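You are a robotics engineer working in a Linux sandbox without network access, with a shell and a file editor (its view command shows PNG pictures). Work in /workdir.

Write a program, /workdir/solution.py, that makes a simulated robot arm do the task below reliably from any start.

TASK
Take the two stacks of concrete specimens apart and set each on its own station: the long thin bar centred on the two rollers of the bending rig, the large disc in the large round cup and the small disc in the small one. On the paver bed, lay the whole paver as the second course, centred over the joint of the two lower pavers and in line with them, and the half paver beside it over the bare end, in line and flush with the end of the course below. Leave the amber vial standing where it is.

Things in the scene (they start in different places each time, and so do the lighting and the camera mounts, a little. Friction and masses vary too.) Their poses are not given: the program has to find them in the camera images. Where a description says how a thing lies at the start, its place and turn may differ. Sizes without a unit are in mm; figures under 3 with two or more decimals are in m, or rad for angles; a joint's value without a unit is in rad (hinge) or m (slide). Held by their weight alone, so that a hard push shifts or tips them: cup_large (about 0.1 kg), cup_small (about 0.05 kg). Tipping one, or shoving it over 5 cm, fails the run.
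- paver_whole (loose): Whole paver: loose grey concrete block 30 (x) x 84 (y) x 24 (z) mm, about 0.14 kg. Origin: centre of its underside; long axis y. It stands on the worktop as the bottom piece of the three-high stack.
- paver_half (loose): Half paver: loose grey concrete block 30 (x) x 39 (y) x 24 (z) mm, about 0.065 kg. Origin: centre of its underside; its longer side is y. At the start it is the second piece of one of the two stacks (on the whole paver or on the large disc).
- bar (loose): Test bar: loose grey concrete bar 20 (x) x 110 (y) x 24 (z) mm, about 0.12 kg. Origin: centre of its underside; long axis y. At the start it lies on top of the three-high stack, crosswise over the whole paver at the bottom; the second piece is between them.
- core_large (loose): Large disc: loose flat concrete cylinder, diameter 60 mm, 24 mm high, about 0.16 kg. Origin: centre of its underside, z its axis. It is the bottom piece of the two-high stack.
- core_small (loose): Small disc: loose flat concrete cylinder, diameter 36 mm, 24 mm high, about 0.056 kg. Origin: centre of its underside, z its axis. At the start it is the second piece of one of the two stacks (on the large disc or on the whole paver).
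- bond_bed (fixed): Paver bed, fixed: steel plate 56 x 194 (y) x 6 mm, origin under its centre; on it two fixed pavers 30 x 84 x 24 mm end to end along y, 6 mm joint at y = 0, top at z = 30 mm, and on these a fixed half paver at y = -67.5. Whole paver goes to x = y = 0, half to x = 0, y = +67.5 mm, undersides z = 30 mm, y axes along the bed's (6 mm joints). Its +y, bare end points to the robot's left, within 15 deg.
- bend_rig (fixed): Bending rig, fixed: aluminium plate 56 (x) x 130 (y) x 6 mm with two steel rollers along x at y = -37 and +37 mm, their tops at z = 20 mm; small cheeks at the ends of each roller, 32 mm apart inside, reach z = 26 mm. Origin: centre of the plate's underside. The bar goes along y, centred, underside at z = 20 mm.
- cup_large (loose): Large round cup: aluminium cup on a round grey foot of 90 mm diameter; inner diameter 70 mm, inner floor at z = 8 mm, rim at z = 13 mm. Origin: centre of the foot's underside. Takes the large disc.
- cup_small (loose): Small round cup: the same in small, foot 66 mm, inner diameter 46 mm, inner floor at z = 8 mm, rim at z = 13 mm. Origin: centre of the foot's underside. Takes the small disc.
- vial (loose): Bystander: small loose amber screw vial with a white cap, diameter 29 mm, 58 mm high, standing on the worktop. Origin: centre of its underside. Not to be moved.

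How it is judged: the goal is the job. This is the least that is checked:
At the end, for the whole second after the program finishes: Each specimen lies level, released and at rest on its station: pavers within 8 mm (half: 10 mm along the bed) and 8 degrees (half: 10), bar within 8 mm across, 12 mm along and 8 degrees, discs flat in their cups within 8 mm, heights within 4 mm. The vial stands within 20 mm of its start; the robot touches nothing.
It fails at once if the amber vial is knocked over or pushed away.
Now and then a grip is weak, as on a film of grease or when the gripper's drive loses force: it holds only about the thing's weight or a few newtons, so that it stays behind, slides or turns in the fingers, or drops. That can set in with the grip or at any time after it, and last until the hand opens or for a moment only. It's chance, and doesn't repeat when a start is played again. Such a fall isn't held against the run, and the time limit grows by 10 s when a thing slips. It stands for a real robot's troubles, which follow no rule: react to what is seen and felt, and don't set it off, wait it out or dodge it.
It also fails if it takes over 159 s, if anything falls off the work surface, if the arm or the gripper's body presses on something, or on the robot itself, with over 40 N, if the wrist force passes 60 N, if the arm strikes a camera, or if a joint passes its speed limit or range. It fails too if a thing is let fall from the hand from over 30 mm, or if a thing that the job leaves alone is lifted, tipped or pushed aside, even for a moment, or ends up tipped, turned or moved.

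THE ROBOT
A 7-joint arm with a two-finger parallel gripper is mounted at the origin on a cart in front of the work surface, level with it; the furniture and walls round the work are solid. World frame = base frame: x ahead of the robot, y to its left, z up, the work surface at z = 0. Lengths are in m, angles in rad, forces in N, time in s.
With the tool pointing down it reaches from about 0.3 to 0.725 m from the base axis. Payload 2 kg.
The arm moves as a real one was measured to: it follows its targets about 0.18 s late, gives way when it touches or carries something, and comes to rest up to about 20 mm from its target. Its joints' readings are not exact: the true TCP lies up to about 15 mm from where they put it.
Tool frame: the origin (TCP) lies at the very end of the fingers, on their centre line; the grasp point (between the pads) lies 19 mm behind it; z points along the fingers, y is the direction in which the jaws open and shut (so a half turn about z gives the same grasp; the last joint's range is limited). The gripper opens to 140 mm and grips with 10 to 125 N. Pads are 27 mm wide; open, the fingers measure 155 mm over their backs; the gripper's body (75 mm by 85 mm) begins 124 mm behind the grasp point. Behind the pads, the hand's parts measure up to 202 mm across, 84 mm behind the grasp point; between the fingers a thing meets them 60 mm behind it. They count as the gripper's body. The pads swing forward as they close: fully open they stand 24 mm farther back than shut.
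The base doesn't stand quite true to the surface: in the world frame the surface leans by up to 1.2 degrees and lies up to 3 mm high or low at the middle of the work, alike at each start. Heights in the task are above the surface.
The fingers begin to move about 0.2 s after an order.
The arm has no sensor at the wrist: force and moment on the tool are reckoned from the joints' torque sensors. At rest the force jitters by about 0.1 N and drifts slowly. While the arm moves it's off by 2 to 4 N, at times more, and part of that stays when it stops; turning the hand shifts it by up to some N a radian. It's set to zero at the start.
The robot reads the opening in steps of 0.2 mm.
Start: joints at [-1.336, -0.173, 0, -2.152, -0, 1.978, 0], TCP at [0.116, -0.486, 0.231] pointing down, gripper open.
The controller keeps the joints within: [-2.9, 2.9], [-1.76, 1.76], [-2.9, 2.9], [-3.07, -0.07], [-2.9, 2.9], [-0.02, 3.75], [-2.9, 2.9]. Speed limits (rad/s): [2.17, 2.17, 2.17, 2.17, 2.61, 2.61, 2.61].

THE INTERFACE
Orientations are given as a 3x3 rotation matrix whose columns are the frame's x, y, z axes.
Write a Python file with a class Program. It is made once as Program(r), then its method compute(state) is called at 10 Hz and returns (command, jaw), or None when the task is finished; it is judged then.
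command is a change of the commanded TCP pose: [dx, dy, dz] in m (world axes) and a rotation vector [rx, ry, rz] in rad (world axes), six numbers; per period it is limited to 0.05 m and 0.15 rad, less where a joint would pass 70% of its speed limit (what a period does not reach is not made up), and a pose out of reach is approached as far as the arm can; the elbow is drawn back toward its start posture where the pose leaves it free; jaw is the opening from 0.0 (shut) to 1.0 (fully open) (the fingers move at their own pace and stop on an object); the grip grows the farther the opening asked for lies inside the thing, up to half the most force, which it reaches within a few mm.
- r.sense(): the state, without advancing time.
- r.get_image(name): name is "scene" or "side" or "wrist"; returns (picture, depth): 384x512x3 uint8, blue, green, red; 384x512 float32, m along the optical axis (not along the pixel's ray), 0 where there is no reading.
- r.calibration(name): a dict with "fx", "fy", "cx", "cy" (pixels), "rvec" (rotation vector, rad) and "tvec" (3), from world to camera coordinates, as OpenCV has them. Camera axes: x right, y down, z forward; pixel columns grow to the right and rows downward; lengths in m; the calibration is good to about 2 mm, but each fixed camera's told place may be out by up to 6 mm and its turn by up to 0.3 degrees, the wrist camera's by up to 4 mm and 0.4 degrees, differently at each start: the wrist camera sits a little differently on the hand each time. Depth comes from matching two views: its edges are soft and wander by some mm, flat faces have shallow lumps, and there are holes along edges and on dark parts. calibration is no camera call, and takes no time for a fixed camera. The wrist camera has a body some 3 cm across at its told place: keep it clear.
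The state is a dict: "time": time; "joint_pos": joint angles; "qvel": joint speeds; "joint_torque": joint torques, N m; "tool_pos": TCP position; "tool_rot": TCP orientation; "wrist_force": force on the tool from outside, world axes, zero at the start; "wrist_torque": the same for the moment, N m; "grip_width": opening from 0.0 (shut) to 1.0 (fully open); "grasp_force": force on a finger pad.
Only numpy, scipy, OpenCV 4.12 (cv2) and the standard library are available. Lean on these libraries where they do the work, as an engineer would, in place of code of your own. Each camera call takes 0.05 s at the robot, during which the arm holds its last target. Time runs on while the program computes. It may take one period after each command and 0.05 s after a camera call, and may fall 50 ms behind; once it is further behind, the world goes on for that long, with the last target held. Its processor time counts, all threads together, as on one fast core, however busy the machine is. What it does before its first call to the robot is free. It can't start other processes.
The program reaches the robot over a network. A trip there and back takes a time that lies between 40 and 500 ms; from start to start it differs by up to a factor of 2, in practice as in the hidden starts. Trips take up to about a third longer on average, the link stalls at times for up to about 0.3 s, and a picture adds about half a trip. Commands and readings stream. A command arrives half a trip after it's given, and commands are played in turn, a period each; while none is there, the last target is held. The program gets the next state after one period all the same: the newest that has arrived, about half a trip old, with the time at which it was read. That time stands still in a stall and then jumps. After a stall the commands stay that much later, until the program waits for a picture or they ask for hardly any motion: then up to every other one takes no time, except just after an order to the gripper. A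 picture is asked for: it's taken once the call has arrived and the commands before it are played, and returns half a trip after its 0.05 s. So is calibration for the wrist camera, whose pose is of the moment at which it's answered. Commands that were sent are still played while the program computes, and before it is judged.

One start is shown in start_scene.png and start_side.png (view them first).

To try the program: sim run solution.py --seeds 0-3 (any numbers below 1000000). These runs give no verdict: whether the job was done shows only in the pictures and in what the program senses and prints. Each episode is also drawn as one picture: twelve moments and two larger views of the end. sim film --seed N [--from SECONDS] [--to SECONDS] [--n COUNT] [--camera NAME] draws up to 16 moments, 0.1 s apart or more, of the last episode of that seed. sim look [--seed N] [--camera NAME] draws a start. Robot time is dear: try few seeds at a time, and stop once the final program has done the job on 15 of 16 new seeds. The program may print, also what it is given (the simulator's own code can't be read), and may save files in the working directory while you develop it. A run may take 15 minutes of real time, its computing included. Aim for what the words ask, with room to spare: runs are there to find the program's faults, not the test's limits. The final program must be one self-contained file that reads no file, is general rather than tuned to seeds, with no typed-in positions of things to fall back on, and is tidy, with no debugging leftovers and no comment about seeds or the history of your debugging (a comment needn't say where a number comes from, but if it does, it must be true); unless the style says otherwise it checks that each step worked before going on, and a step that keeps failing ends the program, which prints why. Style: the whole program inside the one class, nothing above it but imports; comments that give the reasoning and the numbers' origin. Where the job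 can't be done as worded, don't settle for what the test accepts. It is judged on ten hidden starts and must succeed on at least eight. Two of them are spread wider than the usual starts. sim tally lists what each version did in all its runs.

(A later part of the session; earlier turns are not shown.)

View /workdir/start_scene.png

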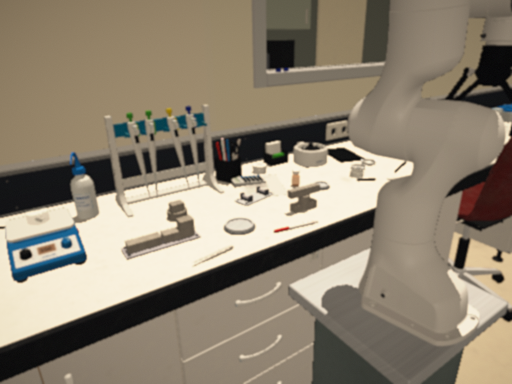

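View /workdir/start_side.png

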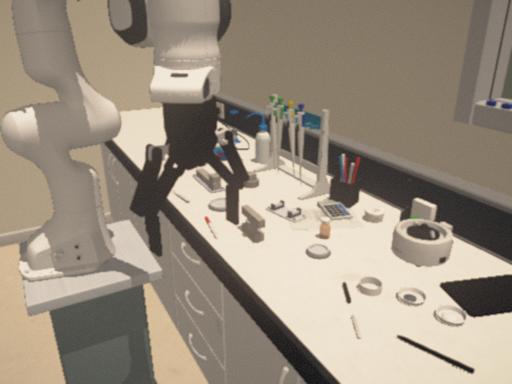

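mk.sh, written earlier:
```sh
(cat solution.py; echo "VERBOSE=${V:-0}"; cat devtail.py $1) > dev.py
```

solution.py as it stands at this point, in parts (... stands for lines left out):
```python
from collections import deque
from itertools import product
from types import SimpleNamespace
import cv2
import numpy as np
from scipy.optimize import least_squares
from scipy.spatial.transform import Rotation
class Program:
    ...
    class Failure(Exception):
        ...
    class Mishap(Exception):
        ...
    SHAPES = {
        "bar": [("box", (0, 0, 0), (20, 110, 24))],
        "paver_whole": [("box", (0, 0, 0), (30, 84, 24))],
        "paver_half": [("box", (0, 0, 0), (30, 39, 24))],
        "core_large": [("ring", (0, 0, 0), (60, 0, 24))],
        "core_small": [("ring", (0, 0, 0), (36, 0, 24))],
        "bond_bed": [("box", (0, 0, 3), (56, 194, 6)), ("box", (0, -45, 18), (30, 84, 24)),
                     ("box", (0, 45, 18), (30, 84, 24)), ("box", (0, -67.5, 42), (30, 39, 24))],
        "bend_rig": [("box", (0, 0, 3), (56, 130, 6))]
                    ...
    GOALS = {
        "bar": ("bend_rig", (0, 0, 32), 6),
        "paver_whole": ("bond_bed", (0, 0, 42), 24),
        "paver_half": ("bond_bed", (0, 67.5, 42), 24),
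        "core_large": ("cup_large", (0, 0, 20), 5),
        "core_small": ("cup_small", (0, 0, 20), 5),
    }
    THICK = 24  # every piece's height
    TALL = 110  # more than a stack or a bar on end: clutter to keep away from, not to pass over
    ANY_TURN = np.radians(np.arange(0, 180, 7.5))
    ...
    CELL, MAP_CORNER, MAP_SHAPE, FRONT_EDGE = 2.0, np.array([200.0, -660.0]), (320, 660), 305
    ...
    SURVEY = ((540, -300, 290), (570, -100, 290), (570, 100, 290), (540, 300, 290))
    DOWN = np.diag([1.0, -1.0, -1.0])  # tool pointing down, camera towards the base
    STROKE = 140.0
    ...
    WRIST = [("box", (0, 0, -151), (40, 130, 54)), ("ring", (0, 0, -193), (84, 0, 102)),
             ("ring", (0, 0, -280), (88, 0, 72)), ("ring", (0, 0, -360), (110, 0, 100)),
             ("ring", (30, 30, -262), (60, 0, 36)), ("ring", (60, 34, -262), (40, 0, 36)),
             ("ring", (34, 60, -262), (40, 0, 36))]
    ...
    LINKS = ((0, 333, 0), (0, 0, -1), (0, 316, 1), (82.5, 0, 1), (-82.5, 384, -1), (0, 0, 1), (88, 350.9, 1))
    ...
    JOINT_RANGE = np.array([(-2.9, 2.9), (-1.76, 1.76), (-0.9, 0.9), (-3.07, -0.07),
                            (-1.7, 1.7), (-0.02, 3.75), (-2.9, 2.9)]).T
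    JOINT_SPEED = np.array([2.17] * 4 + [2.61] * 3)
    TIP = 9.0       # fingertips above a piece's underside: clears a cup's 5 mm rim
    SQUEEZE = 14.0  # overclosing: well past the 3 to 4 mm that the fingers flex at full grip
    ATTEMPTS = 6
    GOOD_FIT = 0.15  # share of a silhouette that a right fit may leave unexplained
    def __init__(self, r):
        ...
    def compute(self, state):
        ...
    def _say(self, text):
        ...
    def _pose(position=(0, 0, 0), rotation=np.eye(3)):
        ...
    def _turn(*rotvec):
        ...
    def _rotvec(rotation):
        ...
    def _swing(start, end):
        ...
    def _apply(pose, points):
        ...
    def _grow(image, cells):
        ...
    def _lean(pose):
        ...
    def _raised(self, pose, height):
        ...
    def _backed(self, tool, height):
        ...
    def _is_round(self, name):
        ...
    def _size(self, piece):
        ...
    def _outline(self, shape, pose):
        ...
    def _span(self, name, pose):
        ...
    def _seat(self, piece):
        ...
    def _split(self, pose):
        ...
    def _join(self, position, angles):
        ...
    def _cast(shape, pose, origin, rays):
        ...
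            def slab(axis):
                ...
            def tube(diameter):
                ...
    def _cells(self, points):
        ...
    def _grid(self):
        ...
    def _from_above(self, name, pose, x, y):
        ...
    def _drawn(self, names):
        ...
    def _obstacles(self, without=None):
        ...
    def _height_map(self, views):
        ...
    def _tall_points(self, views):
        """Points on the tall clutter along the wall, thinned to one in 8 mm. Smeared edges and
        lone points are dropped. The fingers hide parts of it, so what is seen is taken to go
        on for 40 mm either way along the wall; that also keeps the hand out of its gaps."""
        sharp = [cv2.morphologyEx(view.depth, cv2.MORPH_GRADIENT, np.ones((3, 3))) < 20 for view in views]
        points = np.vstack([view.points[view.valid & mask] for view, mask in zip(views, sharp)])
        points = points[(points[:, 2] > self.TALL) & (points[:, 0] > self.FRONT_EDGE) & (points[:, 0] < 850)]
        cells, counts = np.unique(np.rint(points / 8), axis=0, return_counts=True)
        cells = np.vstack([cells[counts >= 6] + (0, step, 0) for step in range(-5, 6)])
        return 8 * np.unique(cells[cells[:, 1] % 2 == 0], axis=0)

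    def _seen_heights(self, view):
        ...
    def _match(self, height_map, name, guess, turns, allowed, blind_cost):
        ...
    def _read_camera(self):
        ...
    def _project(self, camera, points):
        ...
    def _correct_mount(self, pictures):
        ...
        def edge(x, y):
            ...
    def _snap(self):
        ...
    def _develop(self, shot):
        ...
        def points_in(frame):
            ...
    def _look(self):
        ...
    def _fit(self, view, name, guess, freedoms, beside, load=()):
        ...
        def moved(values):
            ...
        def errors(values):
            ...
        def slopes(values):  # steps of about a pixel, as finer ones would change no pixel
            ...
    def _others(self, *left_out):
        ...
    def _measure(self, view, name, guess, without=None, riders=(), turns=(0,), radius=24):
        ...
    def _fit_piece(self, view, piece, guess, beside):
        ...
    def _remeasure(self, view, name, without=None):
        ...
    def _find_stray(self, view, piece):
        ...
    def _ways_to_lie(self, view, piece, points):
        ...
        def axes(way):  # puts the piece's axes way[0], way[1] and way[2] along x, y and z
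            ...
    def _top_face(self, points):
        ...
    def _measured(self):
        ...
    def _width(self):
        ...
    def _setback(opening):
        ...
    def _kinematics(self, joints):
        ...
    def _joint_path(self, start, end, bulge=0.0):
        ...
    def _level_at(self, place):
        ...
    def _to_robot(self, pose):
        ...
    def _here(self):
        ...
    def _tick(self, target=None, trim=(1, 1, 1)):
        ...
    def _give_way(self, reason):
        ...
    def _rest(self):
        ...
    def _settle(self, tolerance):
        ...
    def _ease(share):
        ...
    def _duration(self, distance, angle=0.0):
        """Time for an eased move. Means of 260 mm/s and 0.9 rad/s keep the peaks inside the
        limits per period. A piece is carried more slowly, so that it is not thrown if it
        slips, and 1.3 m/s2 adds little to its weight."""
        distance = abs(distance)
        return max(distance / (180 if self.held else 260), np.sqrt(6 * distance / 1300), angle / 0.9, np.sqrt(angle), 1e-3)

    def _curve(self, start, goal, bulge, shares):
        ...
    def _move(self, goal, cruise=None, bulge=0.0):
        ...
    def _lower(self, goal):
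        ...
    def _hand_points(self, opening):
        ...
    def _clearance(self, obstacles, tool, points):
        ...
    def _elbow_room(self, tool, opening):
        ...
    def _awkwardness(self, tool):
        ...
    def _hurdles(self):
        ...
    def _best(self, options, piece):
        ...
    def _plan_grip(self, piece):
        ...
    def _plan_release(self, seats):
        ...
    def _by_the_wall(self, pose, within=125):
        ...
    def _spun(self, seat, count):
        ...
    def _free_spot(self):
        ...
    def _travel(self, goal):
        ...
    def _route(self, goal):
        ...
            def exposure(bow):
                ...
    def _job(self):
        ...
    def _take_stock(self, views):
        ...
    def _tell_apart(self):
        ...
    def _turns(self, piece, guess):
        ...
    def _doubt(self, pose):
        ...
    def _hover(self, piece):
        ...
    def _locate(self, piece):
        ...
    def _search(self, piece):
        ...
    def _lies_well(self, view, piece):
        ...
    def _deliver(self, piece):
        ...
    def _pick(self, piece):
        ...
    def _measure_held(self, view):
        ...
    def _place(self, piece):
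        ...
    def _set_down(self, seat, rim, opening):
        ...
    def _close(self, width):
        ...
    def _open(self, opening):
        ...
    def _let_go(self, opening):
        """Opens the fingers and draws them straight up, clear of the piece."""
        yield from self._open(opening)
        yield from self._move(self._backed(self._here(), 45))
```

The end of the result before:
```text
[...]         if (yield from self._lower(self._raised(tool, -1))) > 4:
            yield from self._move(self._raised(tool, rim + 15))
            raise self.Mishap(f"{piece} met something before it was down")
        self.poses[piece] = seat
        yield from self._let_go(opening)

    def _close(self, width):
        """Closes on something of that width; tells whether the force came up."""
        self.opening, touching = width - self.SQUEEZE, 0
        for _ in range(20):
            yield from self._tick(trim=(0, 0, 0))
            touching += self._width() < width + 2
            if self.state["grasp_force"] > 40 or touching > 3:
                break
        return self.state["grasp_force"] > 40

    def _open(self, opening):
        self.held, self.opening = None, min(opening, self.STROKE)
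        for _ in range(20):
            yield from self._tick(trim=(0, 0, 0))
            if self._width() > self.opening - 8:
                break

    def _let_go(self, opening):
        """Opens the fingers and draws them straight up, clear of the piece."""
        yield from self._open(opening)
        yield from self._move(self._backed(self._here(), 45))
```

```bash
cd /workdir && python3 - <<'E'
s=open('solution.py').read()
def rep(a,b):
    global s
    assert s.count(a)==1,a
    s=s.replace(a,b)
rep("""        return max(distance / (180 if self.held else 260), np.sqrt(6 * distance / 1300), angle / 0.9, np.sqrt(angle), 1e-3)
""","""        return max(distance / (180 if self.held else 260), np.sqrt(6 * distance / 1300),
                   angle / 0.9, np.sqrt(angle), 1e-3)
""")
rep("draws them straight up, clear of the piece.","draws them back, clear of the piece.")
rep("""thinned to one in 8 mm. Smeared edges and
        lone points are dropped. The fingers hide parts of it, so what is seen is taken to go
        on for 40 mm either way along the wall; that also keeps the hand out of its gaps.""","""thinned to a grid of 8 x 16 x 8 mm. Smeared
        edges and lone points are dropped. The fingers hide parts of it, so what is seen is taken
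        to go on for 40 mm either way along the wall; that also keeps the hand out of its gaps.""")
open('solution.py','w').write(s)
E
sh mk.sh; time sim run dev.py --seeds 13
```

```text
seed 13: ran (116.83 s, 4.42 s of it while the program computed)
  peaks (forces smoothed over 0.04 s; joint_speed as a share of its limit): {'wrist_N': 11.98, 'joint_speed': 0.59}
  printed:
    mount [ -81.7  -11.3 -221.1] [-0.2  2.2  3.4]
    survey bond_bed [596. -22.   0.] -5 0.08
    survey bar [478. -98.  60.] 0 0.15
    survey bend_rig [426. 266.   0.] 165 0.07
    survey vial [ 606. -278.    0.] 0 0.10
    survey core_large [ 430. -306.   12.] 0 0.03
    survey cup_large [490. 136.   0.] 0 0.03
    survey cup_small [678. 210.   0.] 0 0.02
    [ 32.9 s] paver_half is off its seat by -1.4, -3.1, -0.1 mm, lean 0.0, twist 1.2 deg
    [ 48.1 s] bar is off its seat by -0.6, 0.6, -0.0 mm, lean 0.0, twist 0.3 deg
       tilt 53.1 [  4.3  16.1 -15. ] [477.3 -91.   35.9] room inf
       held core_small [-1.4  0.   2.1] [-1.3 -0.   1.9] lean 17.5 F 62
       tilt 62.8 [ -1.6 -19.3 148.7] [673.  218.7  23.1] room 12
    [ 70.8 s] core_small is off its seat by -0.1, -1.4, -0.0 mm, lean 0.0, twist 0.0 deg
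       WEAK 77.3 F 3.5 w 29.9
    [ 77.8 s] paver_whole slipped out of the fingers
    [ 81.1 s] found paver_whole at [480. -92.  12.], leaning 0 deg
    [ 98.6 s] paver_whole is off its seat by -2.2, -1.1, 0.0 mm, lean 0.0, twist 0.0 deg
    [115.3 s] core_large is off its seat by -3.2, -2.6, -0.1 mm, lean 0.0, twist 0.0 deg
    [115.3 s] all five pieces were seen lying on their stations
    tag 14068 cpu 5.4
seed 13 drawn, picture: /workdir/pics/film_24_13.png
1 run

real	2m5.859s
user	0m0.027s
sys	0m0.013s
```

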